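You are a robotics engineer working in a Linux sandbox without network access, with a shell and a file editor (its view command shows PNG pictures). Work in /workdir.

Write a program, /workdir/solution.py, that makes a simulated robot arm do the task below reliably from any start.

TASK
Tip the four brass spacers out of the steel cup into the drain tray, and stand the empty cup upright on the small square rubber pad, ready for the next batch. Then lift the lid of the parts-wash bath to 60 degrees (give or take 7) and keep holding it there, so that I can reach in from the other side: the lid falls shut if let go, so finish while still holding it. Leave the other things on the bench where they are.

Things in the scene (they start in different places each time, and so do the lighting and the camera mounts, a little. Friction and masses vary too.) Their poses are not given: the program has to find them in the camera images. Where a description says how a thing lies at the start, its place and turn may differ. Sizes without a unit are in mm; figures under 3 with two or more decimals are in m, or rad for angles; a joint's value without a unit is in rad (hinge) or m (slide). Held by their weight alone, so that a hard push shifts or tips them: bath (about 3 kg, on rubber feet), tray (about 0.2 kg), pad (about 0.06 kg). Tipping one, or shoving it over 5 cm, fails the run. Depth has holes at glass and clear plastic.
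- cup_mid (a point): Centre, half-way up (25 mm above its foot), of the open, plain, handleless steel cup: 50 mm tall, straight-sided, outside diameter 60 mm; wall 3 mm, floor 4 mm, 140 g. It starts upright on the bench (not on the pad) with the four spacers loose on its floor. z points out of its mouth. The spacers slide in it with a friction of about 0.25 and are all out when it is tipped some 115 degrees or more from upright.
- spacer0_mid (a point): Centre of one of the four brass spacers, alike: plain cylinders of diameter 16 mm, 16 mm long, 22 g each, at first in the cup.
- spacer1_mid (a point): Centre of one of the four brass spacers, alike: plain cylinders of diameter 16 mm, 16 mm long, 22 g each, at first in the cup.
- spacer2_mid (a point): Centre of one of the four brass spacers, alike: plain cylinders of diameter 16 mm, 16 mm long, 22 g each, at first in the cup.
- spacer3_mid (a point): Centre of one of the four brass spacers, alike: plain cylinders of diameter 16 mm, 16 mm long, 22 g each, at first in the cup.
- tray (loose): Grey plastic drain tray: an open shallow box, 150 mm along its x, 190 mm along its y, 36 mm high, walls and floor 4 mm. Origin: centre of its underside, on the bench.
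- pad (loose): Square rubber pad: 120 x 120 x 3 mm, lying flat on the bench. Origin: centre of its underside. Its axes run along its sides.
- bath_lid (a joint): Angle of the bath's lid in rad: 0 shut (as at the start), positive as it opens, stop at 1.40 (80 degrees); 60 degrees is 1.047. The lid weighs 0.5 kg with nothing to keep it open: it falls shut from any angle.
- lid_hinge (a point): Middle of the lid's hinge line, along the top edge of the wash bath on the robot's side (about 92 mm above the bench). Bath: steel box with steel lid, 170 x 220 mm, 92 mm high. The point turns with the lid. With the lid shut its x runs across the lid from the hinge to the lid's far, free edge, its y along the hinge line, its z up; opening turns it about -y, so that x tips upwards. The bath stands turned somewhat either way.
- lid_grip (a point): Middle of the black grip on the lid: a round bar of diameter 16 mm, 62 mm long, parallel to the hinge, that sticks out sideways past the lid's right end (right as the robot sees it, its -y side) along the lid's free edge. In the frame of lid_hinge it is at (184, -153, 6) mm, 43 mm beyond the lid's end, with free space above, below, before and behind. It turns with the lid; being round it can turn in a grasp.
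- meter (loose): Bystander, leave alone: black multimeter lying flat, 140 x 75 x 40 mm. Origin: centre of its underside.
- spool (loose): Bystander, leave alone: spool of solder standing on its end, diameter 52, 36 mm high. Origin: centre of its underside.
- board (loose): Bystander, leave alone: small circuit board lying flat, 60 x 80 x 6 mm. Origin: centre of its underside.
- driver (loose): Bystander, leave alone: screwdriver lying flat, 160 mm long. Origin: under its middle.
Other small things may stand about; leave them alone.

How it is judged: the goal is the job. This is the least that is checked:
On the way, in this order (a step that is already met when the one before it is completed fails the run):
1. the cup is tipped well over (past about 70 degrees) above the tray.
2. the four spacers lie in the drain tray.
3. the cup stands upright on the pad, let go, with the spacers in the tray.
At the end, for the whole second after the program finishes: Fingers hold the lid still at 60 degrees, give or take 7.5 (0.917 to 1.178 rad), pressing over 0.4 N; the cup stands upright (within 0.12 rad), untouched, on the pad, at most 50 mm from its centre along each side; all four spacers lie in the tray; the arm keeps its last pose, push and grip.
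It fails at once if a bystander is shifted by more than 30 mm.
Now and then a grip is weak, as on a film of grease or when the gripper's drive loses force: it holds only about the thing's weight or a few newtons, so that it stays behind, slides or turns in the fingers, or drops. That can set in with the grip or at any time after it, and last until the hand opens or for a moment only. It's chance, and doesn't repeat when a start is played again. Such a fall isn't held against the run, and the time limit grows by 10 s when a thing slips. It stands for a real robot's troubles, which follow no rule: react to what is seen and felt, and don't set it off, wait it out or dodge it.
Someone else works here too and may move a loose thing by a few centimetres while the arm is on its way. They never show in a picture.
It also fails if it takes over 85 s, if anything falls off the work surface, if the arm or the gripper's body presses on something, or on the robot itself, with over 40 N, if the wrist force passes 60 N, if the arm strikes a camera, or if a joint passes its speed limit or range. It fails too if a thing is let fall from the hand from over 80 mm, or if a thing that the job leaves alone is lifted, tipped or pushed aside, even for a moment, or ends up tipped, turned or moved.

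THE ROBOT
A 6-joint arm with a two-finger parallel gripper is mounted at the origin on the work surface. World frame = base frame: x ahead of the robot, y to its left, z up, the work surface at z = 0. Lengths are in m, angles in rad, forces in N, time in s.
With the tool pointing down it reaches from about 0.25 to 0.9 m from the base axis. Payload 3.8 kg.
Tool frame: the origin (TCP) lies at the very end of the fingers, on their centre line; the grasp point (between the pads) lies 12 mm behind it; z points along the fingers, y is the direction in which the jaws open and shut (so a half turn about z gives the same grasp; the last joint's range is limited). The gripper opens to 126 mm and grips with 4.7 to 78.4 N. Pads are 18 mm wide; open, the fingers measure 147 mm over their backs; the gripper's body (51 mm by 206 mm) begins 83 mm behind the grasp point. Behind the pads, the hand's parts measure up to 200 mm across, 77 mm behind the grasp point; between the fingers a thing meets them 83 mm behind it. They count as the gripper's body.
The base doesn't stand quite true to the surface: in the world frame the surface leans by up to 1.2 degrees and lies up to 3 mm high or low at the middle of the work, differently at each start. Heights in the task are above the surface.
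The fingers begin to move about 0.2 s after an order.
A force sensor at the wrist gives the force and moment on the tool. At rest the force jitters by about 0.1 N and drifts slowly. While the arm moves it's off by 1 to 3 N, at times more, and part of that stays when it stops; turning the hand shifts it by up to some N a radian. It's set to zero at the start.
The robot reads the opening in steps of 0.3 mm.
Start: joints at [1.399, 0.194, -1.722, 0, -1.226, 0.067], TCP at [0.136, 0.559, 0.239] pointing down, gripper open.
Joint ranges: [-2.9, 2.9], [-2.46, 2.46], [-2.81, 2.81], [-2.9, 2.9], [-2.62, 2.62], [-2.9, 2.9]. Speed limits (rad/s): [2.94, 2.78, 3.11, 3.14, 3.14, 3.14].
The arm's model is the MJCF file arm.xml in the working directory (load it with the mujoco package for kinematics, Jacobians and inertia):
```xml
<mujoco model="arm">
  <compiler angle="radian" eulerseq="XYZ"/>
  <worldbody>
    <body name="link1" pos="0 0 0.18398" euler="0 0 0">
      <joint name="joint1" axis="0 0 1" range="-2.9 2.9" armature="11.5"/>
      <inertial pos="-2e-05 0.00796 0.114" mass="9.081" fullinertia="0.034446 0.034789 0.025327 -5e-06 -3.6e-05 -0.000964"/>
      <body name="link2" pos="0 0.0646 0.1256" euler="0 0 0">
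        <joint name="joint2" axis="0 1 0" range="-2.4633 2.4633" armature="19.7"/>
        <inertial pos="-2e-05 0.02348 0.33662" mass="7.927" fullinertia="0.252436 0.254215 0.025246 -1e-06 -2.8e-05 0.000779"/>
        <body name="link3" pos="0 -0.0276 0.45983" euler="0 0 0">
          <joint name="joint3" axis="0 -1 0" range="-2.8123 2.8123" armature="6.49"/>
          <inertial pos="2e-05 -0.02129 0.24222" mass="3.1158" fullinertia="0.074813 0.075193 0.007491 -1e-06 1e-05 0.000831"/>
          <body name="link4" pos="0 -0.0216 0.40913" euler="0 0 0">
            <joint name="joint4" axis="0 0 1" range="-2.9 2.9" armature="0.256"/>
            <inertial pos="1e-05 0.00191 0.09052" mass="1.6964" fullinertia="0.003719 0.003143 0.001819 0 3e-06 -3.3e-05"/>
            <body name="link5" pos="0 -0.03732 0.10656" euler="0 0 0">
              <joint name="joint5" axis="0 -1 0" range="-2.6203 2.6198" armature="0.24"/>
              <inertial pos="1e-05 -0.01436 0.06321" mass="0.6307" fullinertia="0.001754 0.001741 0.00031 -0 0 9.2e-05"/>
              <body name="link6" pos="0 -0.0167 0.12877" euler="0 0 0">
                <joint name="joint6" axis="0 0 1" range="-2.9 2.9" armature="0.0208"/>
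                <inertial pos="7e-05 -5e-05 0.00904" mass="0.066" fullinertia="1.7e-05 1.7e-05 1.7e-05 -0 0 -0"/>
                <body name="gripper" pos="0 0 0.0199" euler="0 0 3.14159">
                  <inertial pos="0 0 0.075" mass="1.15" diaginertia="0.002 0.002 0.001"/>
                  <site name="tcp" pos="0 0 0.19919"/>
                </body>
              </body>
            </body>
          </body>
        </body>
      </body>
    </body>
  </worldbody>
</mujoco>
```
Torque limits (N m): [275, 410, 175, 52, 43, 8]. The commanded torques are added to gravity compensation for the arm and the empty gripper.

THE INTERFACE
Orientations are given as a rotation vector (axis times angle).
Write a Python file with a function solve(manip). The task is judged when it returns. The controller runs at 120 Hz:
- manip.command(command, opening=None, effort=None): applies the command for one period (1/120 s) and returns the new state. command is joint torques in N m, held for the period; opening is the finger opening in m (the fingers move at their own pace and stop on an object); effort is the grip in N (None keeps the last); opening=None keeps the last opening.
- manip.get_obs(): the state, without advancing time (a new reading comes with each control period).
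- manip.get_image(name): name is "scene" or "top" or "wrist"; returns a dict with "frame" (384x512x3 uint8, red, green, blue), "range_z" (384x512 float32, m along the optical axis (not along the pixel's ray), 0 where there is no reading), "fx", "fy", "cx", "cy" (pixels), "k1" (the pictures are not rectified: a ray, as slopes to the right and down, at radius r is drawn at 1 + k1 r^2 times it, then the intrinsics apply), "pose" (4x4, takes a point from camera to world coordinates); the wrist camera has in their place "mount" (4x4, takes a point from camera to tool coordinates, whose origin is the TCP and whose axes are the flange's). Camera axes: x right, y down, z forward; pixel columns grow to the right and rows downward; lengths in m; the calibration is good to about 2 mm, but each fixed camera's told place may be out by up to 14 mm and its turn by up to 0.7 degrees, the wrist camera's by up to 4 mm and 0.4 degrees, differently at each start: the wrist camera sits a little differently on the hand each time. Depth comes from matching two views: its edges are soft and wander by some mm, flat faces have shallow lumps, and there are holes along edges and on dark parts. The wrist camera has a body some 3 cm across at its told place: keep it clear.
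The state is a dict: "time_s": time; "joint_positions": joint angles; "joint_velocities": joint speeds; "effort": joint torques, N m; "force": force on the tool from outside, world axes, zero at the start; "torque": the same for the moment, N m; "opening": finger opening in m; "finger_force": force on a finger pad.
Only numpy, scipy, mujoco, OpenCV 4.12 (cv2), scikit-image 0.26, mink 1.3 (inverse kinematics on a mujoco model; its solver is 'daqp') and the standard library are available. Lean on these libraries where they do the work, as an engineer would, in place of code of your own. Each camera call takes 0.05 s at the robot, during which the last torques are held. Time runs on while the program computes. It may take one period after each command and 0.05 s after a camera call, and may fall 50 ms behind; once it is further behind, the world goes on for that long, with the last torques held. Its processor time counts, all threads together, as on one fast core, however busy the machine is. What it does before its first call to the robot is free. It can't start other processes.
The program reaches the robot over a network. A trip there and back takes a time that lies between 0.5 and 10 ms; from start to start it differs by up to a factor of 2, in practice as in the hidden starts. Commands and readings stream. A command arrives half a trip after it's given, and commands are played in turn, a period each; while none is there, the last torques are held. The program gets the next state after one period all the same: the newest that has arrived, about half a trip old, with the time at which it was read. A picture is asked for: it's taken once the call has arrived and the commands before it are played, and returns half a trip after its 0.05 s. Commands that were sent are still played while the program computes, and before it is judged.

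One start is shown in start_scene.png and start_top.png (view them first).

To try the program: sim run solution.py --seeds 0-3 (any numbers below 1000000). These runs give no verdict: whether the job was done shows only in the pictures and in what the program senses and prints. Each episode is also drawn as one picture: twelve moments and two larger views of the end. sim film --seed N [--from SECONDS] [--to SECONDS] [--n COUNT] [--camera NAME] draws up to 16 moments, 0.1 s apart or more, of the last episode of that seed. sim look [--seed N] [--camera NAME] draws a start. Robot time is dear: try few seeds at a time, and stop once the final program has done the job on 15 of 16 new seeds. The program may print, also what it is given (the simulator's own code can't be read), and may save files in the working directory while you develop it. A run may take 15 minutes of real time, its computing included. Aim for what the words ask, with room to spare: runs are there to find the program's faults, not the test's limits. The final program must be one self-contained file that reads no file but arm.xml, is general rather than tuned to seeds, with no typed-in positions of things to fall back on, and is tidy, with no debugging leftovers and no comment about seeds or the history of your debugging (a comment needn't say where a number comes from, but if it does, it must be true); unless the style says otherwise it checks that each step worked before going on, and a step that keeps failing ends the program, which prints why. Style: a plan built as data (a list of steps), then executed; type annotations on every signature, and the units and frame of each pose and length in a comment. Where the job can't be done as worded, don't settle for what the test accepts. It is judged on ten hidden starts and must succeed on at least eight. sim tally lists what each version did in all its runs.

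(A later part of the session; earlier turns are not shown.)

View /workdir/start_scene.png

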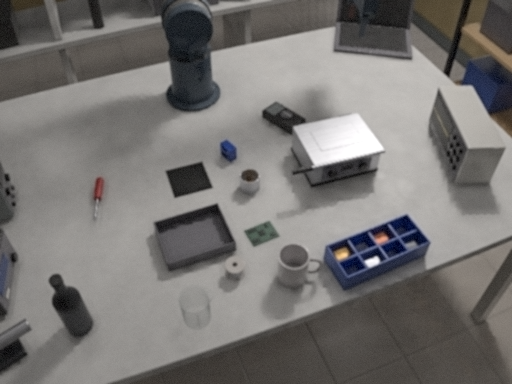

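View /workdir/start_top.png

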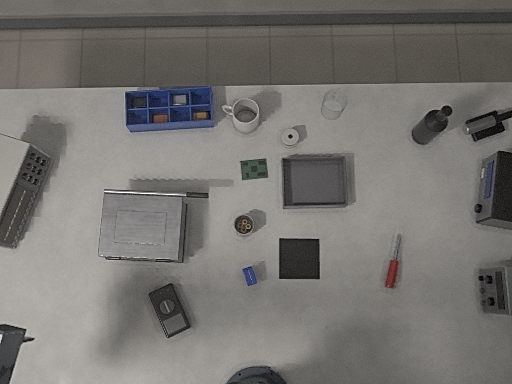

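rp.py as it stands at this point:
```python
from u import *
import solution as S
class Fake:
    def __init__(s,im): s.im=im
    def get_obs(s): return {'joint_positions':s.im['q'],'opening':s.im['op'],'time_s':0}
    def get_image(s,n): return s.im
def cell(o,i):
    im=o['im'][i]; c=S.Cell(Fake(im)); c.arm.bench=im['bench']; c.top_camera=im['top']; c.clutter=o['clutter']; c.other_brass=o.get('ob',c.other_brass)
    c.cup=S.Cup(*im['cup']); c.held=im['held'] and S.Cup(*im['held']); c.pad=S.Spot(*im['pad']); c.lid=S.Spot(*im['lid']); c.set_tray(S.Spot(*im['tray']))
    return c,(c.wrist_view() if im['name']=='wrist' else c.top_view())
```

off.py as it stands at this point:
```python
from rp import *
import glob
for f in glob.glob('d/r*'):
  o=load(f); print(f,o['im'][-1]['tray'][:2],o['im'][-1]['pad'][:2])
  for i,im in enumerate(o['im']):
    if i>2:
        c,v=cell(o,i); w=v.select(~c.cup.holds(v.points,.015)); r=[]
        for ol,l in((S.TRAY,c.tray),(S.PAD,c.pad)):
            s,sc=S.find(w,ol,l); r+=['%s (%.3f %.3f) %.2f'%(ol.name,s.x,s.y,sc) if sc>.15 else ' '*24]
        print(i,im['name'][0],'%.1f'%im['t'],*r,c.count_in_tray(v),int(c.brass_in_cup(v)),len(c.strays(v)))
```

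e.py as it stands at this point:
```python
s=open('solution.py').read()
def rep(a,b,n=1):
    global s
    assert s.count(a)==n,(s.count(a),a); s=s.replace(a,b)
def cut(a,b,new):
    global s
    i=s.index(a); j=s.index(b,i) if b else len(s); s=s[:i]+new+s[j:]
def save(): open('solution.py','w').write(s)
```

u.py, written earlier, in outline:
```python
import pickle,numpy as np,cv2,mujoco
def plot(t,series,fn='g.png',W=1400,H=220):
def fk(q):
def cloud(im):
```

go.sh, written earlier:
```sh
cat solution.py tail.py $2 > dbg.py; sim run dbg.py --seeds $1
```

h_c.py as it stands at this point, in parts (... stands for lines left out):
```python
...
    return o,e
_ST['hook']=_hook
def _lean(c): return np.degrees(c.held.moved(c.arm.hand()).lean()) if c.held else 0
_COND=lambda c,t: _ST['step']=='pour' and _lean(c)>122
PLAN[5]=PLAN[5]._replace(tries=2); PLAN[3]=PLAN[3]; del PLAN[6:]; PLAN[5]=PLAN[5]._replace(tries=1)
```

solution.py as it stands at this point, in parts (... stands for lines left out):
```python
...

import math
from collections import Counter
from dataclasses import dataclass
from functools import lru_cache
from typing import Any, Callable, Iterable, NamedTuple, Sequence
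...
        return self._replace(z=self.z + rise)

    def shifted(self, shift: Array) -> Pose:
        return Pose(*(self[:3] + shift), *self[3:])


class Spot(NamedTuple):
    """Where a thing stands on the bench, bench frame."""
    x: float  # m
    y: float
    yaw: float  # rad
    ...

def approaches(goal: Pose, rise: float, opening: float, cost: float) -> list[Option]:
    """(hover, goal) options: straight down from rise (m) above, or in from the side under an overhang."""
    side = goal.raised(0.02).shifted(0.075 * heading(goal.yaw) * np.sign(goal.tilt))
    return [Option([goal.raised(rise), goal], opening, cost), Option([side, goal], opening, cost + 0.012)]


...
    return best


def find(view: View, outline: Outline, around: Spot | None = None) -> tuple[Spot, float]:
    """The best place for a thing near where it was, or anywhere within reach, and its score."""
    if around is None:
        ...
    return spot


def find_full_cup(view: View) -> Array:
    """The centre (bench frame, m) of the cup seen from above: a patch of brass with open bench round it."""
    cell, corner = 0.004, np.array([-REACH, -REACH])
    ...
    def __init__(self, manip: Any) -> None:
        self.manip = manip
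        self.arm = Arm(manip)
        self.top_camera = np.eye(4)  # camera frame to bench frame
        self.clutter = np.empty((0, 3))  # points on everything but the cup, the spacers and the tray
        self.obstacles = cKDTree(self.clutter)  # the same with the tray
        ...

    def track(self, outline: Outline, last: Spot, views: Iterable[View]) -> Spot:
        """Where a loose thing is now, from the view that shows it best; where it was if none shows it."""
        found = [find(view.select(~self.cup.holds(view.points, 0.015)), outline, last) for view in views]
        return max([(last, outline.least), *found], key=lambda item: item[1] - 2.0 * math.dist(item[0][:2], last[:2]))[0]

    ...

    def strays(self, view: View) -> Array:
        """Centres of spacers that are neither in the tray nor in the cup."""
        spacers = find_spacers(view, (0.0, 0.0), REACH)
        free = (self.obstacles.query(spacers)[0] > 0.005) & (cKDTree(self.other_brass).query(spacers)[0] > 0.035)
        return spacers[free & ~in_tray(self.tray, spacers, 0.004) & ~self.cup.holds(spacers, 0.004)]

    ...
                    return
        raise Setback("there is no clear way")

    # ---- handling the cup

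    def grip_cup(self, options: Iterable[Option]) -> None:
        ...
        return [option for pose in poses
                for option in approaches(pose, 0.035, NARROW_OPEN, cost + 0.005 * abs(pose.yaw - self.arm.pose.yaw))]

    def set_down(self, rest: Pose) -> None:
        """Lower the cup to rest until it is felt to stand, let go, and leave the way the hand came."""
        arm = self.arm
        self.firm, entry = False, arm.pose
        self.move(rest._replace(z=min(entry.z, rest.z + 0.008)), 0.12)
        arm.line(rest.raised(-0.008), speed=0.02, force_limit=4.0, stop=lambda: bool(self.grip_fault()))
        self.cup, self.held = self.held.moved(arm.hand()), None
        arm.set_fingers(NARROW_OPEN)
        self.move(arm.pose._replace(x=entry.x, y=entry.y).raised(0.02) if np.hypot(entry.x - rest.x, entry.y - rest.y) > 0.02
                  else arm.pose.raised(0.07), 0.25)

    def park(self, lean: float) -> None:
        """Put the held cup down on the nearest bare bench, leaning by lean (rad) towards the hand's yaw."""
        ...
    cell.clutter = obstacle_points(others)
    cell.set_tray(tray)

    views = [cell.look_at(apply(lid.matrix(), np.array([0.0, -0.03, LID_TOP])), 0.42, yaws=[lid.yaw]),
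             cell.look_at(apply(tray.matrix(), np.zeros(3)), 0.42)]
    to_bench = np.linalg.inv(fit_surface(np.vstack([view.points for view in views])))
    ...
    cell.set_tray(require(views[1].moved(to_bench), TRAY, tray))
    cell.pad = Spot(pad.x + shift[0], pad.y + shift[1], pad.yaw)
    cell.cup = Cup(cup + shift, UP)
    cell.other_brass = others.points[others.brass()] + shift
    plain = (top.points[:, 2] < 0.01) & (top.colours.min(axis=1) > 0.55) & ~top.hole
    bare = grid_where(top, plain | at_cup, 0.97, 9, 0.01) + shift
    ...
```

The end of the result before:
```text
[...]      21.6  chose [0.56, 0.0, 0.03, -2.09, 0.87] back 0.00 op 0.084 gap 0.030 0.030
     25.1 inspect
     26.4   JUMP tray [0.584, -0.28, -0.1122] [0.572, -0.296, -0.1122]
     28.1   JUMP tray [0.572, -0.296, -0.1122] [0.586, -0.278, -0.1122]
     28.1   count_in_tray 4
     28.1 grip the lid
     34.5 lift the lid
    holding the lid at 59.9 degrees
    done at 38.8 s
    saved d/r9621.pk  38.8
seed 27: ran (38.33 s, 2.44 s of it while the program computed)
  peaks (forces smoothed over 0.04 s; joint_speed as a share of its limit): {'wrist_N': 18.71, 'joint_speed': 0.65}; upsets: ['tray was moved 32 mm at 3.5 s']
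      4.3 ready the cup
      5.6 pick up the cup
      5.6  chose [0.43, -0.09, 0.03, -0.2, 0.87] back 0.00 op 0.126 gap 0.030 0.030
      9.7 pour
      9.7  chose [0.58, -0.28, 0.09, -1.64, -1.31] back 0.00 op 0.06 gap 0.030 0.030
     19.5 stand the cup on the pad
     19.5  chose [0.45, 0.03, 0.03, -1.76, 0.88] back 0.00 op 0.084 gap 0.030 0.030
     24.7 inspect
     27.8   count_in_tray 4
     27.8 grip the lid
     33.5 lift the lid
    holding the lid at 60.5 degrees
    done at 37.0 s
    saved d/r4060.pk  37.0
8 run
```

```bash
cd /workdir; grep "find\|^seed" out.txt | awk '{print}' | head -0; cat > off.py <<'E'
from rp import *
import glob
for f in sorted(glob.glob('d/r*')):
  o=load(f); best={}
  for i,im in enumerate(o['im']):
    if i>2 and im['t']>10:
        c,v=cell(o,i); w=v.select(~c.cup.holds(v.points,.015))
        for ol,l in((S.TRAY,c.tray),(S.PAD,c.pad)):
            s,sc=S.find(w,ol,l); k=(ol.name,im['name'])
            if sc>best.get(k,(0,0))[1] and not(im['name']=='wrist' and im['held']): best[k]=(s,sc)
  lid0=np.array(o['im'][3]['lid'][:2]); print(f,'lid2-lid1',(np.array(o['im'][-1]['lid'][:2])-lid0)*1e3,end=' ')
  for n in('tray','pad'):
    a,b=[np.array(best[n,x][0][:2]) for x in('wrist','top')]; u=(b-lid0); L=np.linalg.norm(u); u/=L; print(n,'L %.2f along %5.1f across %5.1f'%(L,(a-b)@u*1e3,(u[0]*(a-b)[1]-u[1]*(a-b)[0])*1e3),end=' | ')
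  im=o['im'][0]; print('camz told %.4f lev %.4f'%(im['pose'][2,3],o['im'][3]['top'][2,3]))
E
python off.py
```

```text
d/r1317.pk lid2-lid1 [-8.  0.] tray L 0.68 along  -2.5 across  -3.7 | pad L 0.61 along   2.8 across  -3.5 | camz told 1.5091 lev 1.5105
d/r1376.pk lid2-lid1 [0. 4.] tray L 0.69 along  -8.3 across  -3.2 | pad L 0.49 along  -2.0 across   0.3 | camz told 1.5304 lev 1.5260
d/r2422.pk lid2-lid1 [-2. -2.] tray L 0.60 along  -8.0 across  -1.9 | pad L 0.70 along  -2.4 across   1.5 | camz told 1.5262 lev 1.5398
d/r4060.pk lid2-lid1 [8. 8.] tray L 0.61 along -12.6 across  -1.5 | pad L 0.31 along  -5.9 across  -2.2 | camz told 1.5268 lev 1.5334
d/r4244.pk lid2-lid1 [6. 6.] tray L 0.62 along -10.2 across   3.3 | pad L 0.61 along  -8.5 across   5.2 | camz told 1.5230 lev 1.5117
d/r5828.pk lid2-lid1 [4. 2.] tray L 0.50 along  -4.7 across   4.2 | pad L 0.25 along  -1.7 across   6.1 | camz told 1.5344 lev 1.5327
d/r724.pk lid2-lid1 [4. 2.] tray L 0.58 along  -2.0 across   2.0 | pad L 0.30 along   2.3 across   5.2 | camz told 1.5017 lev 1.4995
d/r9621.pk lid2-lid1 [4. 0.] tray L 0.68 along -16.0 across  16.3 | pad L 0.39 along  -7.5 across  15.5 | camz told 1.5249 lev 1.5383
```

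```bash
cd /workdir; python - <<'E'
from e import *
cut("    views = [cell.look_at(apply(lid.matrix()","    cell.other_brass = others",'''    views = [cell.look_at(apply(lid.matrix(), np.array([0.0, -0.03, LID_TOP])), 0.42, yaws=[lid.yaw])]
    views += [cell.look_at(np.array([*place[:2], 0.0]), 0.4) for place in (pad, tray, cup)]
    to_bench = np.linalg.inv(fit_surface(np.vstack([view.points for view in views])))
    arm.bench = arm.bench @ np.linalg.inv(to_bench)
    arm.pose = Pose(*apply(to_bench, np.array(arm.pose[:3])), *arm.pose[3:])
    views = [view.moved(to_bench) for view in views]
    cell.lid, cell.pad, cell.tray = map(require, views, (LID, PAD, TRAY), (lid, pad, tray))
    cell.cup = Cup(find_full_cup(views[3].near(cup, 0.14)), UP)

    # The top camera's error is the median of the four offsets, as one thing may have been moved meanwhile.
    offsets = np.array([[now[0] - then[0], now[1] - then[1], 0.0] for now, then in
                        zip((cell.lid, cell.pad, cell.tray, cell.cup.centre), (lid, pad, tray, cup))])
    shift = np.median(offsets, axis=0)
    cell.top_camera = rigid(np.eye(3), shift) @ level @ image["pose"]
    at_bath = np.hypot(*(cell.clutter[:, :2] - lid[:2]).T) < 0.23
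    cell.clutter = with_overhang(cell.clutter + np.where(at_bath[:, None], offsets[0], shift), cell.lid)
    cell.set_tray(cell.tray)
''')
save()
E
python - <<'E'
from u import *
L=load('d/r1317.pk')['log'];k=(L[:,0]>9.85)&(L[:,0]<10.7)
for r in L[k][::3]: print(r[[0,27,28,29]],fk(r[7:13])[2,3].round(4))
E
grep -A22 "^seed 24" out.txt | grep " cup \["; sed -n '/^def survey/,$p' solution.py
```

```text
[ 9.8583 -0.2093  0.0739  0.    ] 0.0136
[ 9.8833 -0.1509  0.0682  0.908 ] 0.0136
[ 9.9083 -0.5059  0.0626  0.4467] 0.0137
[ 9.9333  1.8526  0.0589 45.1665] 0.0136
[ 9.9583  0.818   0.0589 44.9993] 0.0136
[ 9.9833  0.9817  0.0589 44.9943] 0.0137
[10.0083  0.9568  0.0589 44.9933] 0.0136
[10.0333  0.9035  0.0589 44.9938] 0.0136
[10.0583 -4.0635  0.0589 44.9942] 0.0137
[10.0833 -5.3438  0.0589 44.9931] 0.0145
[10.1083 -2.4626  0.0581 46.4144] 0.0163
[10.1333 -2.6524  0.0581 78.1117] 0.0192
[10.1583  1.8577  0.0581 78.0025] 0.0217
[10.1833  0.3703  0.0581 77.9998] 0.0224
[10.2083 -2.5228  0.0581 77.9999] 0.022
[10.2333 -2.6035  0.0581 77.9999] 0.0218
[10.2583 -1.8435  0.0581 77.9998] 0.0219
[10.2833 -2.3944  0.0581 78.0001] 0.0219
[10.375  -2.1801  0.0581 78.    ] 0.0219
[10.4    -2.4296  0.0581 77.9998] 0.0219
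[10.425  -2.5149  0.0581 78.0001] 0.0219
[10.45   -2.6835  0.0581 78.0003] 0.0219
[10.475  -2.3549  0.0581 78.0001] 0.0219
[10.5    -1.77    0.0581 77.9997] 0.0219
[10.525  -2.0347  0.0581 78.0001] 0.0217
[10.55   -2.4118  0.0581 78.0004] 0.0215
[10.575  -2.441   0.0581 78.    ] 0.0212
[10.6    -2.1889  0.0581 77.9999] 0.0209
[10.625  -2.2254  0.0581 78.0001] 0.0207
[10.65   -1.9637  0.0581 77.9998] 0.0204
[10.675  -2.2757  0.0581 78.0001] 0.0202
      5.6  cup [0.5569, -0.1157, 0.0361] lean 0.9 share 0.98 
      7.9  cup [0.5507, -0.1183, 0.026] lean 0.7 share 1.00 
      9.3  cup [0.5507, -0.1184, 0.0327] lean 0.2 share 1.00 
     10.4  cup [0.5485, -0.117, 0.0328] lean 0.2 share 1.00 hand [ 0.9 -3.6  0.2] 50.2
     13.8  cup [0.5474, -0.115, 0.0366] lean 1.9 share 0.97 
def survey(cell: Cell) -> None:
    """Find the things from above, then tie that picture and the bench frame to the arm by the wrist camera."""
    arm = cell.arm
    image = cell.manip.get_image("top")
    top = make_view(image, image["pose"], 0.0)
    level = np.linalg.inv(fit_surface(top.points))
    level[:2, 3] += (top.eye - apply(level, top.eye))[:2]
    top = top.moved(level)
    top = top.select((top.points[:, 2] > -0.02) & (np.hypot(*top.points[:, :2].T) > 0.15)
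                     & (np.hypot(*(top.points[:, :2] - arm.pose[:2]).T) > 0.16))
    lid, tray, pad = (require(top, outline) for outline in (LID, TRAY, PAD))
    cup = find_full_cup(top)
    at_cup = np.hypot(*(top.points[:, :2] - cup[:2]).T) < CUP_RADIUS + 0.022
    at_pad = on_pad(pad, top.points, 0.006) & (top.points[:, 2] < 0.04)
    others = top.select(~at_cup & ~at_pad & ~in_tray(tray, top.points, 0.014))
    cell.clutter = obstacle_points(others)
    cell.set_tray(tray)

    views = [cell.look_at(apply(lid.matrix(), np.array([0.0, -0.03, LID_TOP])), 0.42, yaws=[lid.yaw])]
    views += [cell.look_at(np.array([*place[:2], 0.0]), 0.4) for place in (pad, tray, cup)]
    to_bench = np.linalg.inv(fit_surface(np.vstack([view.points for view in views])))
    arm.bench = arm.bench @ np.linalg.inv(to_bench)
    arm.pose = Pose(*apply(to_bench, np.array(arm.pose[:3])), *arm.pose[3:])
    views = [view.moved(to_bench) for view in views]
    cell.lid, cell.pad, cell.tray = map(require, views, (LID, PAD, TRAY), (lid, pad, tray))
    cell.cup = Cup(find_full_cup(views[3].near(cup, 0.14)), UP)

    # The top camera's error is the median of the four offsets, as one thing may have been moved meanwhile.
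    offsets = np.array([[now[0] - then[0], now[1] - then[1], 0.0] for now, then in
                        zip((cell.lid, cell.pad, cell.tray, cell.cup.centre), (lid, pad, tray, cup))])
    shift = np.median(offsets, axis=0)
    cell.top_camera = rigid(np.eye(3), shift) @ level @ image["pose"]
    at_bath = np.hypot(*(cell.clutter[:, :2] - lid[:2]).T) < 0.23
    cell.clutter = with_overhang(cell.clutter + np.where(at_bath[:, None], offsets[0], shift), cell.lid)
    cell.set_tray(cell.tray)
    cell.other_brass = others.points[others.brass()] + shift
    plain = (top.points[:, 2] < 0.01) & (top.colours.min(axis=1) > 0.55) & ~top.hole
    bare = grid_where(top, plain | at_cup, 0.97, 9, 0.01) + shift
    cell.bare = bare[np.abs(np.hypot(*bare[:, :2].T) - 0.55) < 0.17]


def free_hand(cell: Cell) -> None:
    """After a setback: put the cup down if it is still in the hand, and open the fingers."""
    arm = cell.arm
    cell.firm = False
    if cell.held is not None and not cell.grip_fault():
        cell.measure_grip()
        floor = cell.support(cell.cup.centre)
        if cell.cup.lean() < 0.3 and cell.cup.centre[2] - cell.cup.extent() < floor + 0.012:
            cell.set_down(arm.pose.raised(floor + cell.cup.extent() - cell.cup.centre[2]))
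        else:
            if floor == TRAY_WALL:
                cell.move(arm.pose._replace(z=max(arm.pose.z, POUR_HEIGHT)), 0.15)
                cell.move(arm.pose._replace(tilt=cell.resting_pose(np.zeros(3), arm.pose.yaw, 0.0).tilt))
            cell.park(0.0)
    cell.held = None
    if arm.opening < NARROW_OPEN:
        arm.set_fingers(NARROW_OPEN)


def locate_cup(cell: Cell) -> View:
    """Find the free cup however it lies; returns the wrist view that showed it."""
    arm = cell.arm
    if arm.pose.z < 0.09:
        cell.move(arm.pose._replace(z=0.1), 0.25)
    arm.opening = FULL_OPEN
    view = cell.look_at(cell.cup.centre * [1, 1, 0] + CUP_HALF * UP, 0.32, 0.35)
    cell.set_tray(cell.track(TRAY, cell.tray, [top := cell.top_view(), view]))
    try:
        cell.see_cup(view, 0.14, any_pose=cell.handled)
    except Setback:
        top = top.near(cell.cup.centre, 0.45)
        clump = largest_clump(cell.cup_points(top._replace(solid=top.points[:, 2] < 0.065)))
        if len(clump.points):
            cell.cup = Cup(np.median(clump.points, axis=0), UP)
        raise
    if abs(cell.cup.axis[2]) < 0.7:  # which end is open shows only from along its axis
        yaw = azimuth(cell.cup.axis)
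        view = cell.look_at(cell.cup.centre, 0.28, 0.35, [yaw + end + off for end in (0, np.pi) for off in (-0.5, 0, 0.5)])
        cell.see_cup(view, 0.06, any_pose=True)
    return view


def turn_cup(cell: Cell) -> None:
    """Pick up a fallen cup and put it down upright, or failing that on its side where it can be reached."""
    cup = cell.cup
    upturned = cup.lean() > np.radians(165)
    yaws = azimuth(cup.centre) + TURNS if upturned else azimuth(cup.axis) + np.array([0.0, np.pi])
    options = []
    for yaw in yaws:
        for tilt in np.radians(np.arange(-50, 51, 10)):
            from_mouth = abs((tilt - cup.lean_towards(yaw) + np.pi) % (2 * np.pi) - np.pi)
            cost = 0.0 if from_mouth < np.radians(66) else 0.02 if from_mouth < np.radians(146) else 0.05
            for rise in (0.0, 0.006, 0.012):
                grasp = Pose(*(cup.centre + rise * UP), unwrap(yaw, cup.centre), tilt)
                options.append(Option([grasp.raised(0.06), grasp], 0.078, cost + 0.5 * rise + 0.002 * from_mouth))
    cell.grip_cup(options)
    from_mouth = np.arctan2(cell.held.axis[0], -cell.held.axis[2])
    cell.move(cell.arm.pose._replace(z=max(cell.arm.pose.z, POUR_HEIGHT)), 0.2)
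    cell.park(0.0 if abs(from_mouth) < np.radians(80) else np.sign(from_mouth) * np.pi / 2)


def fetch_spacer(cell: Cell, place: Array) -> View:
    """Pick a spilt spacer off the bench and put it in the tray, or in the cup if that is yet to be tipped.

    Returns the wrist view of the place, less that spacer.
    """
    arm = cell.arm
    view = cell.look_at(place, 0.27)
    seen = cell.strays(view)
    if not len(seen):
        cell.other_brass = np.vstack([cell.other_brass, place])
        return view
    place = seen[np.linalg.norm(seen - place, axis=1).argmin()]
    neighbours = np.vstack([seen[np.linalg.norm(seen - place, axis=1) > 0], cell.cup.centre])
    radii = np.r_[np.full(len(neighbours) - 1, 0.011), 0.04]
    options = []
    for turn in TURNS:
        grasp = Pose(*place[:2], cell.support(place) + GRASP_DEPTH + 0.003, azimuth(place) + turn, 0.0)
        fingers = apply(grasp.matrix(), np.array([[0, -0.024, 0], [0, 0.024, 0]]))
        room = (np.linalg.norm(fingers[:, None] - neighbours, axis=2) - radii - 0.01).min()
        options.append(Option([grasp.raised(0.06), grasp], 0.036, 0.002 * abs(grasp.yaw - arm.pose.yaw) - min(room, 0.01)))
    (hover, grasp), arm.opening, _ = cell.choose(options)
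    cell.move(hover, 0.3)
    cell.move(grasp.raised(0.018), 0.2)
    if not arm.line(grasp, speed=0.04, force_limit=5.0):
        cell.move(arm.pose.raised(0.002))
    if arm.set_fingers(0.0, SPACER_GRIP) < SPACER_RADIUS:
        arm.set_fingers(0.036)
        cell.move(hover, 0.3)
        raise Setback("the fingers missed a spilt spacer")
    to_tray = cell.tipped and cell.support(cell.cup.centre) == 0.0
    target = (*cell.tray[:2], 0.045) if to_tray else (*cell.cup.centre[:2], cell.cup.centre[2] + CUP_HALF + 0.018)
    cell.travel(Pose(*target, azimuth(target) + np.clip(grasp.yaw - azimuth(place), -2.0, 2.0), 0.0))
    arm.set_fingers(0.036)
    cell.empty = cell.empty and to_tray
    return view.select(np.linalg.norm(view.points[:, :2] - place[:2], axis=1) > 0.014)


def ready_cup(cell: Cell) -> None:
    """See to it that the hand is free, the cup stands upright and no spacer lies about."""
    free_hand(cell)
    for _ in range(4):
        view = locate_cup(cell)
        if cell.cup.lean() < 0.25:
            break
        turn_cup(cell)
    else:
        raise Setback("the cup cannot be stood upright")
    if not cell.handled:
        if not cell.brass_in_cup(view):
            raise Setback("no spacers are seen in what was taken for the cup")
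        return
    cell.empty = not any(cell.brass_in_cup(seen) for seen in (view, cell.top_view()))
    for _ in range(2 * SPACER_COUNT):
        strays = np.vstack([cell.strays(view), cell.strays(cell.top_view())])
        if not len(strays):
            return
        view = fetch_spacer(cell, strays[0])
    raise Setback("spacers are still lying on the bench")


def pick_cup(cell: Cell) -> None:
    """Grip the upright cup from the side that has most room, with the hand leaning."""
    options = []
    for turn in TURNS:
        for opening, rise, cost in [(FULL_OPEN, 0.0, 0.0), (NARROW_OPEN, 0.0, 0.01), (NARROW_OPEN, 0.012, 0.02)]:
            grasp = Pose(*(cell.cup.centre + rise * UP), azimuth(cell.cup.centre) + turn, GRASP_TILT)
            cost += 0.004 * abs(abs(turn) - np.pi / 2) + 0.002 * abs(grasp.yaw - cell.arm.pose.yaw)
            options += approaches(grasp, 0.06, opening, cost)
    cell.grip_cup(options)


def pouring_stops(cell: Cell, yaw: float, rise: float) -> list[Pose]:
    """Hand poses that tip the cup away from yaw, short of the tray's middle so that the spacers land there."""
    centre = np.array([cell.tray.x, cell.tray.y, POUR_HEIGHT + rise]) + 0.022 * heading(yaw)
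    return [cell.holding_pose(centre, yaw, -tip) for tip in (0.0, np.radians(65), POUR_TIP)]


def pour(cell: Cell) -> None:
    """Tip the cup low over the tray, right it again, and see that the spacers came out."""
    arm = cell.arm
    if cell.tipped and cell.empty:
        return
    cell.set_tray(cell.track(TRAY, cell.tray, [cell.top_view()]))
    yaws = azimuth(cell.tray) + np.radians([*range(-130, -49, 10), *range(50, 131, 10)])
    option = cell.choose(Option(pouring_stops(cell, yaw, rise), 2 * CUP_RADIUS, 0.8 * rise
                                + 0.003 * abs(yaw - arm.pose.yaw) + 0.008 * abs(np.cos(yaw - cell.tray.yaw)))
                         for yaw in yaws for rise in (0.0, 0.015))
    cell.travel(option.stops[0])
    yaw, rise = arm.pose.yaw, cell.cup.centre[2] - POUR_HEIGHT
    for stage in range(2):
        cell.set_tray(cell.track(TRAY, cell.tray, [cell.check_grip(), cell.top_view()]))
        upright, half, full = pouring_stops(cell, yaw, rise)
        cell.move(half, 0.35)
    cell.tipped = True
    cell.move(full, 0.2)
    arm.dwell(0.5)
    arm.rest()
    cell.check_grip()
    cell.move(upright)
    views = [cell.check_grip(), cell.top_view()]
    if cell.brass_in_cup(views[1]):
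        raise Setback("a spacer is still in the cup")
    landed = any(np.sum(view.brass() & in_tray(cell.tray, view.points) & (view.points[:, 2] < 0.03)) > 20
                 for view in views)
    if not landed or len(cell.strays(views[1])):
        raise Setback("not all the spacers are in the tray")
    cell.empty = True


def place_cup(cell: Cell) -> None:
    """Stand the cup on the middle of the pad and let go."""
    cell.pad = cell.track(PAD, cell.pad, [cell.top_view()])
    for _ in range(3):
        place = np.array([*cell.pad[:2], PAD_HEIGHT])
        hover, rest = cell.choose(cell.resting_options(place, 0.0), with_cup=True).stops
        cell.travel(hover)
        cell.pad = cell.track(PAD, cell.pad, [cell.measure_grip(), cell.top_view()])
        if np.linalg.norm(cell.pad[:2] - place[:2]) < 0.014:
            cell.set_down(cell.resting_pose(np.array([*cell.pad[:2], PAD_HEIGHT]), rest.yaw, 0.0))
            return
    raise Setback("the pad does not stay where it is seen")


def inspect(cell: Cell) -> None:
    """With the hand clear, check the cup on the pad and the spacers in the tray."""
    view = locate_cup(cell)
    cell.pad = cell.track(PAD, cell.pad, [view, cell.top_view()])
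    if cell.cup.lean() > 0.1 or not on_pad(cell.pad, cell.cup.centre[None], -CUP_RADIUS + 0.005)[0]:
        raise Setback("the cup does not stand squarely on the pad")
    for distance in (0.4, 0.32):
        view = cell.look_at(np.array([*cell.tray[:2], 0.0]), distance)
        cell.set_tray(cell.track(TRAY, cell.tray, [view]))
        if (count := cell.count_in_tray(view)) >= SPACER_COUNT:
            return
    cell.tipped = False  # whatever is missing is to be poured again
    raise Setback(f"only {count} spacers are seen in the tray")


def bar_pose(lid: Spot, angle: float) -> Pose:
    """The hand pointing down, its camera over the lid, with the bar well up the pads and the lid at angle."""
    bar = Rotation.from_euler("y", -angle).apply(BAR) + [-BAR[0] / 2, 0, HINGE_HEIGHT - 0.007]
    return Pose(*apply(lid.matrix(), bar), lid.yaw + np.pi / 2, 0.0)


def bar_arc(lid: Spot, start: float, end: float) -> list[Pose]:
    return [bar_pose(lid, angle) for angle in np.linspace(start, end, 13)]


def holds_bar(arm: Arm) -> bool:
    return abs(arm.state["opening"] - 2 * BAR_RADIUS) < 0.005


def grip_lid(cell: Cell) -> None:
    """Take hold of the shut lid's bar from above; a lid that is still held is shut first."""
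    arm = cell.arm
    if arm.free_force is not None:
        angle = np.arcsin((arm.pose.z - bar_pose(cell.lid, 0.0).z + BAR[2]) / np.hypot(BAR[0], BAR[2])) - BAR[2] / BAR[0]
        if holds_bar(arm) and angle > 0.02:
            arm.follow(bar_arc(cell.lid, angle, 0.0), speed=0.13, force_limit=30.0)
        arm.release_fixed(0.05)
    view = cell.look_at(apply(cell.lid.matrix(), np.array([0.0, -0.005, LID_TOP])), 0.44,
                        yaws=[cell.lid.yaw + np.pi / 2])
    cell.lid = require(view, LID, cell.lid)
    arm.opening = 0.05
    grasp = bar_pose(cell.lid, 0.0)
    cell.travel(grasp.raised(0.04))
    cell.move(grasp, 0.12)
    arm.grip_fixed(BAR_GRIP)
    if not holds_bar(arm):
        raise Setback("the fingers did not close on the lid's bar")


def swing_lid(cell: Cell, start: float, end: float) -> float:
    """Carry the bar along its arc between two angles (rad); returns the angle at which the lid is then seen."""
    arm = cell.arm
    arrived = arm.follow(bar_arc(cell.lid, start, end), speed=0.13, force_limit=25.0, stop=lambda: not holds_bar(arm))
    arm.dwell(0.3)
    arm.rest()
    if not holds_bar(arm):
        raise Setback("the lid slipped out of the fingers")
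    if not arrived:
        raise Setback("the lid resists")
    return lid_angle(cell.wrist_view(), cell.lid)


def lift_lid(cell: Cell) -> None:
    """Raise the lid, letting the bar turn in the grip, and trim its angle by what the camera sees."""
    angle = swing_lid(cell, 0.0, LID_GOAL)
    if np.radians(1.5) < abs(LID_GOAL - angle) < np.radians(10):
        angle = swing_lid(cell, LID_GOAL, 2 * LID_GOAL - angle)
    cell.arm.dwell(0.2)
    if abs(angle - LID_GOAL) > np.radians(4) or not holds_bar(cell.arm):
        raise Setback(f"the lid is not held at its goal (seen at {np.degrees(angle):.0f} degrees)")
    print(f"holding the lid at {np.degrees(angle):.1f} degrees")


# ---------------------------------------------------------------- the plan

class Step(NamedTuple):
    """An action that checks its own result, and the step to go back to if it did not work."""
    name: str
    action: Callable[[Cell], None]
    retry_from: str
    tries: int = 4


PLAN = [
    Step("survey the bench", survey, "survey the bench", tries=2),
    Step("ready the cup", ready_cup, "ready the cup", tries=6),
    Step("pick up the cup", pick_cup, "ready the cup"),
    Step("pour", pour, "ready the cup"),
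    Step("stand the cup on the pad", place_cup, "ready the cup"),
    Step("inspect", inspect, "ready the cup", tries=3),
    Step("grip the lid", grip_lid, "grip the lid"),
    Step("lift the lid", lift_lid, "grip the lid"),
]


def solve(manip: Any) -> None:
    """Execute the plan; a step that keeps failing ends the program."""
    cell = Cell(manip)
    names = [step.name for step in PLAN]
    failures: Counter[str] = Counter()
    index = 0
    while index < len(PLAN):
        step = PLAN[index]
        try:
            step.action(cell)
            index += 1
        except Setback as setback:
            failures[step.name] += 1
            print(f"{cell.arm.state['time_s']:.1f} s, {step.name}: {setback}")
            if failures[step.name] >= step.tries:
                print(f"giving up: '{step.name}' failed {step.tries} times")
                return
            index = names.index(step.retry_from)
    print(f"done at {cell.arm.state['time_s']:.1f} s")
```

```bash
cd /workdir; python - <<'E'
from e import *
cut("def find(view","def find_full_cup",'''def find(view: View, outline: Outline, around: Spot | None, shift: float) -> tuple[Spot, float]:
    """The best place for a thing within shift (m) of a spot, or anywhere within reach, and its score."""
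    if around is None:
        spot, _ = match(view, outline, Spot(0.0, 0.0, 0.0), REACH - 0.1, outline.turn, 0.006)
    else:
        spot, _ = match(view.near(around, outline.radius + shift), outline, around, shift, 0.25, 0.004)
    return match(view.near(spot, outline.radius + 0.01), outline, spot, 0.01, 0.08, 0.002)


def require(view: View, outline: Outline, around: Spot | None = None) -> Spot:
    """Find a thing that must be in the view."""
    spot, score = find(view, outline, around, 0.1)
    if score < outline.least:
        raise Setback(f"the {outline.name} is not to be seen")
    return spot


''')
rep("0.015)), outline, last) for","0.015)), outline, last, 0.056) for")
rep("        spacers = find_spacers(view, (0.0, 0.0), REACH)\n","        spacers = find_spacers(view.select(~self.cup.holds(view.points, 0.006)), (0.0, 0.0), REACH)\n")
rep("        self.top_camera = np.eye(4)","        self.home = self.arm.pose  # out of the top camera's way\n        self.top_camera = np.eye(4)")
rep('''    image = cell.manip.get_image("top")
    top = make''','''    cell.travel(cell.home)
    image = cell.manip.get_image("top")
    top = make''')
rep("    # ---- handling the cup",'''    def withdraw(self) -> None:
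        """Rise clear of the bench, backing out first if something overhangs the hand."""
        pose, opening = self.arm.pose, self.arm.opening
        above, aside = (self.hand_gap(between(start.raised(0.025), start.raised(0.07)), opening)
                        for start in (pose, pose.backed_off()))
        if above < min(aside, MARGIN):
            self.move(pose.backed_off(), 0.25)
        self.move(self.arm.pose._replace(z=pose.z + 0.07), 0.25)

    # ---- handling the cup''')
rep('''        return Pose(*(self[:3] + shift), *self[3:])
''','''        return Pose(*(self[:3] + shift), *self[3:])

    def backed_off(self) -> Pose:
        """Drawn back the way the hand leans, by a little more than the cup's width, and only just raised."""
        return self.raised(0.02).shifted(0.075 * np.sign(self.tilt) * heading(self.yaw))
''')
rep('''    side = goal.raised(0.02).shifted(0.075 * heading(goal.yaw) * np.sign(goal.tilt))
    return [Option([goal.raised(rise), goal], opening, cost), Option([side, goal], opening, cost + 0.012)]''',
'''    return [Option([goal.raised(rise), goal], opening, cost), Option([goal.backed_off(), goal], opening, cost + 0.012)]''')
cut("    def set_down","    def park",'''    def set_down(self, rest: Pose) -> None:
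        """Lower the cup to rest until it is felt to stand, let go and withdraw."""
        arm = self.arm
        self.firm = False
        self.move(rest._replace(z=min(arm.pose.z, rest.z + 0.008)), 0.12)
        arm.line(rest.raised(-0.008), speed=0.02, force_limit=4.0, stop=lambda: bool(self.grip_fault()))
        self.cup, self.held = self.held.moved(arm.hand()), None
        arm.set_fingers(NARROW_OPEN)
        self.withdraw()

''')
rep("        cell.move(arm.pose._replace(z=0.1), 0.25)\n","        cell.withdraw()\n")
rep("    if arm.pose.z < 0.09:","    if arm.pose.z < 0.08:")
rep('''    if cell.held is not None and not cell.grip_fault():
        cell.measure_grip()
        floor''','''    if cell.held is not None and not cell.grip_fault():
        with suppress(Setback):  # a cup that is felt but not seen is taken to be where it was
            cell.measure_grip()
    if cell.held is not None and not cell.grip_fault() and np.linalg.norm(cell.held.centre) < 0.04:
        floor''')
rep("from dataclasses","from contextlib import suppress\nfrom dataclasses")
rep("            for rise in (0.0, 0.006, 0.012):\n","            for rise in (0.0, 0.006, 0.012, 0.018) if abs(tilt) < 0.2 else (0.0, 0.006, 0.012):\n")
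rep("    cell.move(hover, 0.3)\n    cell.move(grasp.raised(0.018)","    cell.travel(hover)\n    cell.move(grasp.raised(0.018)")
rep("    for stage in range(2):\n","    for _ in range(2):  # once upright, and once half-way over, where the camera looks down on the tray\n")
rep('''def holds_bar(arm: Arm) -> bool:
    return abs(arm.state["opening"] - 2 * BAR_RADIUS) < 0.005''','''def holds_bar(arm: Arm) -> bool:
    """Whether the closed fingers still have the bar between them."""
    return arm.state["opening"] > 2 * BAR_RADIUS - 0.005''')
rep('''    if not holds_bar(arm):
        raise Setback("the fingers did not close on the lid's bar")''','''    if abs(arm.state["opening"] - 2 * BAR_RADIUS) > 0.005:
        raise Setback("the fingers did not close on the lid's bar")''')
save()
E
cat > h_s.py <<'E'
_ps=pouring_stops
def pouring_stops(c,yaw,rise):
    r=_ps(c,yaw,rise)
    return r if c.tipped else [p.shifted(-0.095*heading(yaw)) for p in r]
E
for n in c; do (cat drop.py; echo "_COND=lambda c,t: _ST['step']=='pour' and _lean(c)>122") > h_c.py; done
rm -f d/r*; F='find \|drawn\|brass_in\|given\|printed'; sh go.sh 28 h_s.py | grep -v "$F"; sh go.sh 29-30 h_c.py | grep -v "$F"
```

```text
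seed 28: stopped at 95.01 s: out of time (95.01 s, 4.52 s of it while the program computed)
  peaks (forces smoothed over 0.04 s; joint_speed as a share of its limit): {'wrist_N': 18.24, 'joint_speed': 0.66}
      0.0 survey the bench
      6.5 ready the cup
      7.6  cup [0.4492, -0.0926, 0.0366] lean 1.7 share 0.98 
      7.6 pick up the cup
      7.6  chose [0.45, -0.09, 0.03, 1.37, 0.87] back 0.00 op 0.126 gap 0.029 0.030
      9.9  cup [0.4457, -0.0948, 0.0307] lean 0.3 share 1.00 
     11.4  cup [0.4453, -0.0951, 0.0273] lean 0.3 share 1.00 
    12.3 s, pick up the cup: the grip went weak
     12.3 ready the cup
     12.4  cup [0.4448, -0.0947, 0.0312] lean 1.4 share 1.00 hand [ 2.3 -2.3  2. ] 51.4
     15.6  cup [0.4445, -0.0924, 0.0363] lean 1.7 share 0.98 
     15.6 pick up the cup
     15.6  chose [0.44, -0.09, 0.03, 1.37, 0.87] back 0.00 op 0.126 gap 0.030 0.030
     17.7  cup [0.4438, -0.0944, 0.0249] lean 0.5 share 1.00 
     18.8  cup [0.4436, -0.0947, 0.0347] lean 0.2 share 1.00 
     19.9  cup [0.4418, -0.0949, 0.0451] lean 0.4 share 1.00 hand [-0.5 -2.3  0.4] 50.2
     19.9 pour
     19.9  chose [0.57, -0.31, 0.09, -1.65, -1.31] back 0.00 op 0.06 gap 0.030 0.030
     23.4  cup [0.5682, -0.3112, 0.085] lean 0.3 share 1.00 hand [-0.5 -2.1  0.5] 50.5
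     25.0  cup [0.568, -0.3113, 0.0852] lean 64.7 share 1.00 hand [-0.9 -2.4  0.2] 50.2
     28.1  cup [0.5576, -0.3118, 0.0851] lean 125.1 share 1.00 hand [-0.8 -2.2  0.3] 50.3
     30.6  cup [0.558, -0.3113, 0.0845] lean 0.5 share 1.00 hand [-0.5 -2.1  0.5] 50.6
    30.6 s, pour: not all the spacers are in the tray
     30.6 ready the cup
     30.7  cup [0.5581, -0.3114, 0.0849] lean 0.1 share 1.00 hand [-0.7 -2.3  0.3] 50.2
     31.4   strays [[0.58, -0.166, 0.012], [0.596, -0.254, 0.012], [0.558, -0.244, 0.012], [0.596, -0.232, 0.012]]
     31.4  chose [0.67, -0.25, 0.02, -2.18, 0.88] back 0.00 op 0.084 gap 0.021 0.030
     33.5  cup [0.6762, -0.2475, 0.0599] lean 0.2 share 1.00 hand [-0.6 -2.3  0.3] 50.2
     37.6  cup [0.6775, -0.2497, 0.0336] lean 1.0 share 1.00 
     37.6   strays [[0.554, -0.25, 0.012], [0.592, -0.236, 0.012], [0.592, -0.258, 0.012], [0.578, -0.178, 0.012]]
     37.6   strays [[0.58, -0.166, 0.012], [0.596, -0.232, 0.012], [0.558, -0.244, 0.012], [0.596, -0.254, 0.012]]
     39.4   strays [[0.576, -0.172, 0.012], [0.554, -0.248, 0.012], [0.592, -0.236, 0.012], [0.592, -0.258, 0.012]]
     39.4  chose [0.55, -0.25, 0.02, -1.47, 0.0] back 0.00 op 0.036 gap 0.029 0.030
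     46.1   strays [[0.576, -0.172, 0.012], [0.592, -0.236, 0.012], [0.592, -0.258, 0.012]]
     46.1   strays [[0.58, -0.166, 0.012], [0.596, -0.232, 0.012], [0.596, -0.254, 0.012]]
     48.5   strays [[0.578, -0.17, 0.012], [0.594, -0.234, 0.012], [0.592, -0.254, 0.012]]
     48.5  chose [0.58, -0.17, 0.02, -2.38, 0.0] back 0.00 op 0.036 gap 0.027 0.030
     55.5   strays [[0.594, -0.234, 0.012], [0.592, -0.254, 0.012]]
     55.5   strays [[0.596, -0.232, 0.012], [0.596, -0.254, 0.012]]
     57.8   strays [[0.59, -0.258, 0.012], [0.59, -0.236, 0.012]]
     57.8  chose [0.59, -0.24, 0.02, -1.69, 0.0] back 0.00 op 0.036 gap 0.030 0.030
     64.6   strays [[0.59, -0.258, 0.012]]
     64.6   strays [[0.596, -0.254, 0.012]]
     66.8   strays [[0.592, -0.258, 0.012]]
     66.8  chose [0.59, -0.26, 0.02, -1.46, 0.0] back 0.00 op 0.036 gap 0.016 0.030
     73.4 pick up the cup
     73.4  chose [0.68, -0.25, 0.03, -2.19, 0.87] back 0.00 op 0.126 gap 0.022 0.030
     76.2  cup [0.6785, -0.2485, 0.0287] lean 0.4 share 1.00 
     77.2  cup [0.6788, -0.2483, 0.034] lean 0.6 share 1.00 
     78.4  cup [0.6817, -0.2493, 0.0451] lean 0.2 share 1.00 hand [-0.4 -2.3  0.9] 50.2
     78.4 pour
     78.4 stand the cup on the pad
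     78.4  chose [0.48, 0.03, 0.03, -2.3, 0.88] back 0.00 op 0.084 gap 0.030 0.030
     80.6  cup [0.4851, 0.0247, 0.0632] lean 0.2 share 1.00 hand [-0.5 -2.3  0.8] 50.1
     83.4 inspect
     84.8  cup [0.4826, 0.0192, 0.0317] lean 1.6 share 1.00 
     86.6   count_in_tray 4
     86.6 grip the lid
     92.8 lift the lid
    saved d/r5214.pk  95.0
1 run
seed 29: ran (65.39 s, 4.9 s of it while the program computed)
  peaks (forces smoothed over 0.04 s; joint_speed as a share of its limit): {'wrist_N': 17.12, 'joint_speed': 0.65}
      0.0 survey the bench
      6.0 ready the cup
      7.1  cup [0.3278, -0.3479, 0.0356] lean 0.4 share 0.99 
      7.1 pick up the cup
      7.1  chose [0.33, -0.35, 0.03, -1.86, 0.87] back 0.00 op 0.126 gap 0.028 0.030
      9.2  cup [0.3292, -0.3487, 0.0288] lean 0.5 share 1.00 
     10.3  cup [0.3291, -0.3486, 0.026] lean 0.7 share 1.00 
     11.4  cup [0.329, -0.3487, 0.0441] lean 0.6 share 1.00 hand [ 0.4 -0.2  0.7] 50.1
     11.4 pour
     11.4  chose [0.52, -0.33, 0.08, -2.1, -1.31] back 0.00 op 0.06 gap 0.030 0.030
     13.7  cup [0.5183, -0.331, 0.0843] lean 0.9 share 1.00 hand [ 0.4 -0.1  0.9] 50.3
     15.3  cup [0.5195, -0.3274, 0.0849] lean 65.1 share 1.00 hand [ 0.2 -0.1  0.8] 50.4
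     17.4 FORCED DROP
    17.8 s, pour: the grip went weak
     17.8 ready the cup
     17.9  cup [0.5026, -0.3428, 0.0844] lean 89.6 share 0.63 hand [ 5.2  4.3 20.8] 15.1
     17.9  cup [0.5079, -0.3486, 0.0329] lean 167.9 share 0.85 hand [-43.9  -3.3  36.7] 103.6
     20.9  cup [0.4921, -0.3629, 0.0423] lean 53.3 share 1.00 
     21.9  cup [0.492, -0.3627, 0.0423] lean 54.2 share 1.00 
     21.9  chose [0.49, -0.36, 0.04, 1.17, 0.87] back 0.00 op 0.078 gap 0.003 0.030
     25.0  cup [0.4911, -0.3635, 0.0434] lean 53.8 share 1.00 
    25.9 s, ready the cup: the hand met something
     25.9 ready the cup
     28.2   JUMP tray [0.532, -0.306, -0.0033] [0.524, -0.318, -0.0033]
     28.2  cup [0.4907, -0.3648, 0.043] lean 54.0 share 0.75 
     29.2  cup [0.4903, -0.3651, 0.0425] lean 53.3 share 0.78 
     29.2  chose [0.49, -0.37, 0.06, -1.93, 0.0] back 0.00 op 0.078 gap 0.012 0.030
     32.2  cup [0.4922, -0.3619, 0.0416] lean 53.6 share 0.95 
     33.7  cup [0.4922, -0.3621, 0.0413] lean 53.6 share 0.94 
     34.7  cup [0.4926, -0.3621, 0.0609] lean 52.4 share 0.95 hand [ 0.7 -0.2 19.8] 52.5
     35.1  chose [0.37, -0.37, 0.04, -2.07, 0.92] back 0.00 op 0.084 gap 0.026 0.030
     37.3  cup [0.3808, -0.3601, 0.0598] lean 3.2 share 1.00 hand [ 0.9 -0.1 19.5] 54.2
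     41.1  cup [0.3796, -0.359, 0.0255] lean 2.4 share 1.00 
     41.1 pick up the cup
     41.1  chose [0.38, -0.36, 0.03, -2.33, 0.87] back 0.00 op 0.126 gap 0.016 0.030
     43.4  cup [0.3805, -0.3601, 0.026] lean 0.4 share 1.00 
     44.5  cup [0.3806, -0.3598, 0.0249] lean 0.4 share 1.00 
     45.8  cup [0.3815, -0.3603, 0.0465] lean 0.3 share 1.00 hand [-1.  -0.2 -0.7] 49.8
     45.8 pour
     45.8 stand the cup on the pad
     45.8  chose [0.52, -0.09, 0.03, -2.26, 0.87] back 0.00 op 0.084 gap 0.025 0.030
     48.3  cup [0.5198, -0.0882, 0.0628] lean 0.2 share 1.00 hand [-0.8 -0.3 -0.6] 49.6
     51.1 inspect
     52.5  cup [0.5225, -0.0911, 0.0313] lean 1.3 share 1.00 
     54.0   count_in_tray 4
     54.0 grip the lid
     59.9 lift the lid
    holding the lid at 60.0 degrees
    done at 64.1 s
    saved d/r1396.pk  64.1
seed 30: ran (62.35 s, 5.44 s of it while the program computed)
  peaks (forces smoothed over 0.04 s; joint_speed as a share of its limit): {'wrist_N': 16.71, 'joint_speed': 0.65}
      0.0 survey the bench
      6.3 ready the cup
      7.5  cup [0.5245, -0.0738, 0.0355] lean 1.0 share 0.99 
      7.5 pick up the cup
      7.5  chose [0.52, -0.07, 0.03, -1.71, 0.87] back 0.00 op 0.126 gap 0.012 0.030
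      9.8  cup [0.5271, -0.0721, 0.0268] lean 0.4 share 1.00 
     11.2  cup [0.527, -0.0717, 0.0258] lean 0.2 share 1.00 
     12.3  cup [0.5283, -0.0717, 0.0464] lean 0.1 share 1.00 hand [-1.2 -0.5 -0.6] 50.0
     12.3 pour
     12.3  chose [0.62, -0.26, 0.09, -1.41, -1.31] back 0.00 op 0.06 gap 0.030 0.030
     14.6  cup [0.6202, -0.2551, 0.085] lean 0.2 share 1.00 hand [-1.3 -0.5 -0.8] 49.9
     16.2  cup [0.6221, -0.256, 0.0847] lean 65.1 share 1.00 hand [-1.4 -0.6 -0.7] 50.0
     18.4 FORCED DROP
    18.8 s, pour: the grip went weak
     18.8 ready the cup
     18.8  cup [0.6236, -0.2786, 0.0857] lean 92.0 share 0.67 hand [ 4.4  1.3 19.2] 17.4
     18.8  cup [0.6307, -0.2811, 0.0349] lean 176.6 share 0.83 hand [-43.7  -5.3  35.9] 104.7
     22.3  cup [0.6366, -0.301, 0.0417] lean 52.0 share 1.00 
     23.3  cup [0.6362, -0.3004, 0.042] lean 52.2 share 1.00 
     23.3  chose [0.64, -0.3, 0.06, 1.46, 0.0] back 0.00 op 0.078 gap 0.012 0.030
     26.5  cup [0.6354, -0.3038, 0.0416] lean 52.3 share 1.00 
     28.0  cup [0.6354, -0.3041, 0.0414] lean 52.2 share 1.00 
     29.0  cup [0.6352, -0.3041, 0.0608] lean 51.7 share 1.00 hand [ 0.1 -0.2 20. ] -51.7
     29.4  chose [0.54, -0.4, 0.04, 0.95, -0.9] back 0.00 op 0.084 gap 0.029 0.030
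     31.7  cup [0.5454, -0.3869, 0.0596] lean 0.9 share 1.00 hand [ 0.  -0.  19.9] -52.4
     36.1  cup [0.5441, -0.3883, 0.0338] lean 1.6 share 0.65 
    36.1 s, ready the cup: the cup is not where it was expected
     36.1 ready the cup
     37.0  cup [0.5436, -0.3881, 0.0364] lean 3.2 share 0.66 
    37.0 s, ready the cup: the cup is not where it was expected
     37.0 ready the cup
     38.3  cup [0.5435, -0.3871, 0.0356] lean 1.2 share 0.70 
    38.3 s, ready the cup: the cup is not where it was expected
     38.3 ready the cup
     39.4  cup [0.5437, -0.3875, 0.0236] lean 4.2 share 1.00 
     39.4 pick up the cup
     39.4  chose [0.54, -0.39, 0.03, 0.95, 0.87] back 0.00 op 0.126 gap 0.016 0.030
     42.1  cup [0.5435, -0.3891, 0.0268] lean 0.5 share 1.00 
     43.2  cup [0.5433, -0.3895, 0.0258] lean 0.8 share 1.00 
     44.4  cup [0.5436, -0.3906, 0.0474] lean 0.5 share 1.00 hand [-1.6 -0.4 -0.3] 49.8
     44.4 pour
     44.4 stand the cup on the pad
     44.4  chose [0.4, -0.29, 0.03, 0.95, 0.87] back 0.00 op 0.084 gap 0.024 0.030
     46.3  cup [0.4035, -0.2855, 0.063] lean 0.6 share 1.00 hand [-1.6 -0.5 -0.4] 49.7
     49.0 inspect
     50.4  cup [0.404, -0.2846, 0.0316] lean 0.7 share 1.00 
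     51.9   count_in_tray 4
     51.9 grip the lid
     56.8 lift the lid
    holding the lid at 60.1 degrees
    done at 61.0 s
    saved d/r6337.pk  61.0
2 run
```

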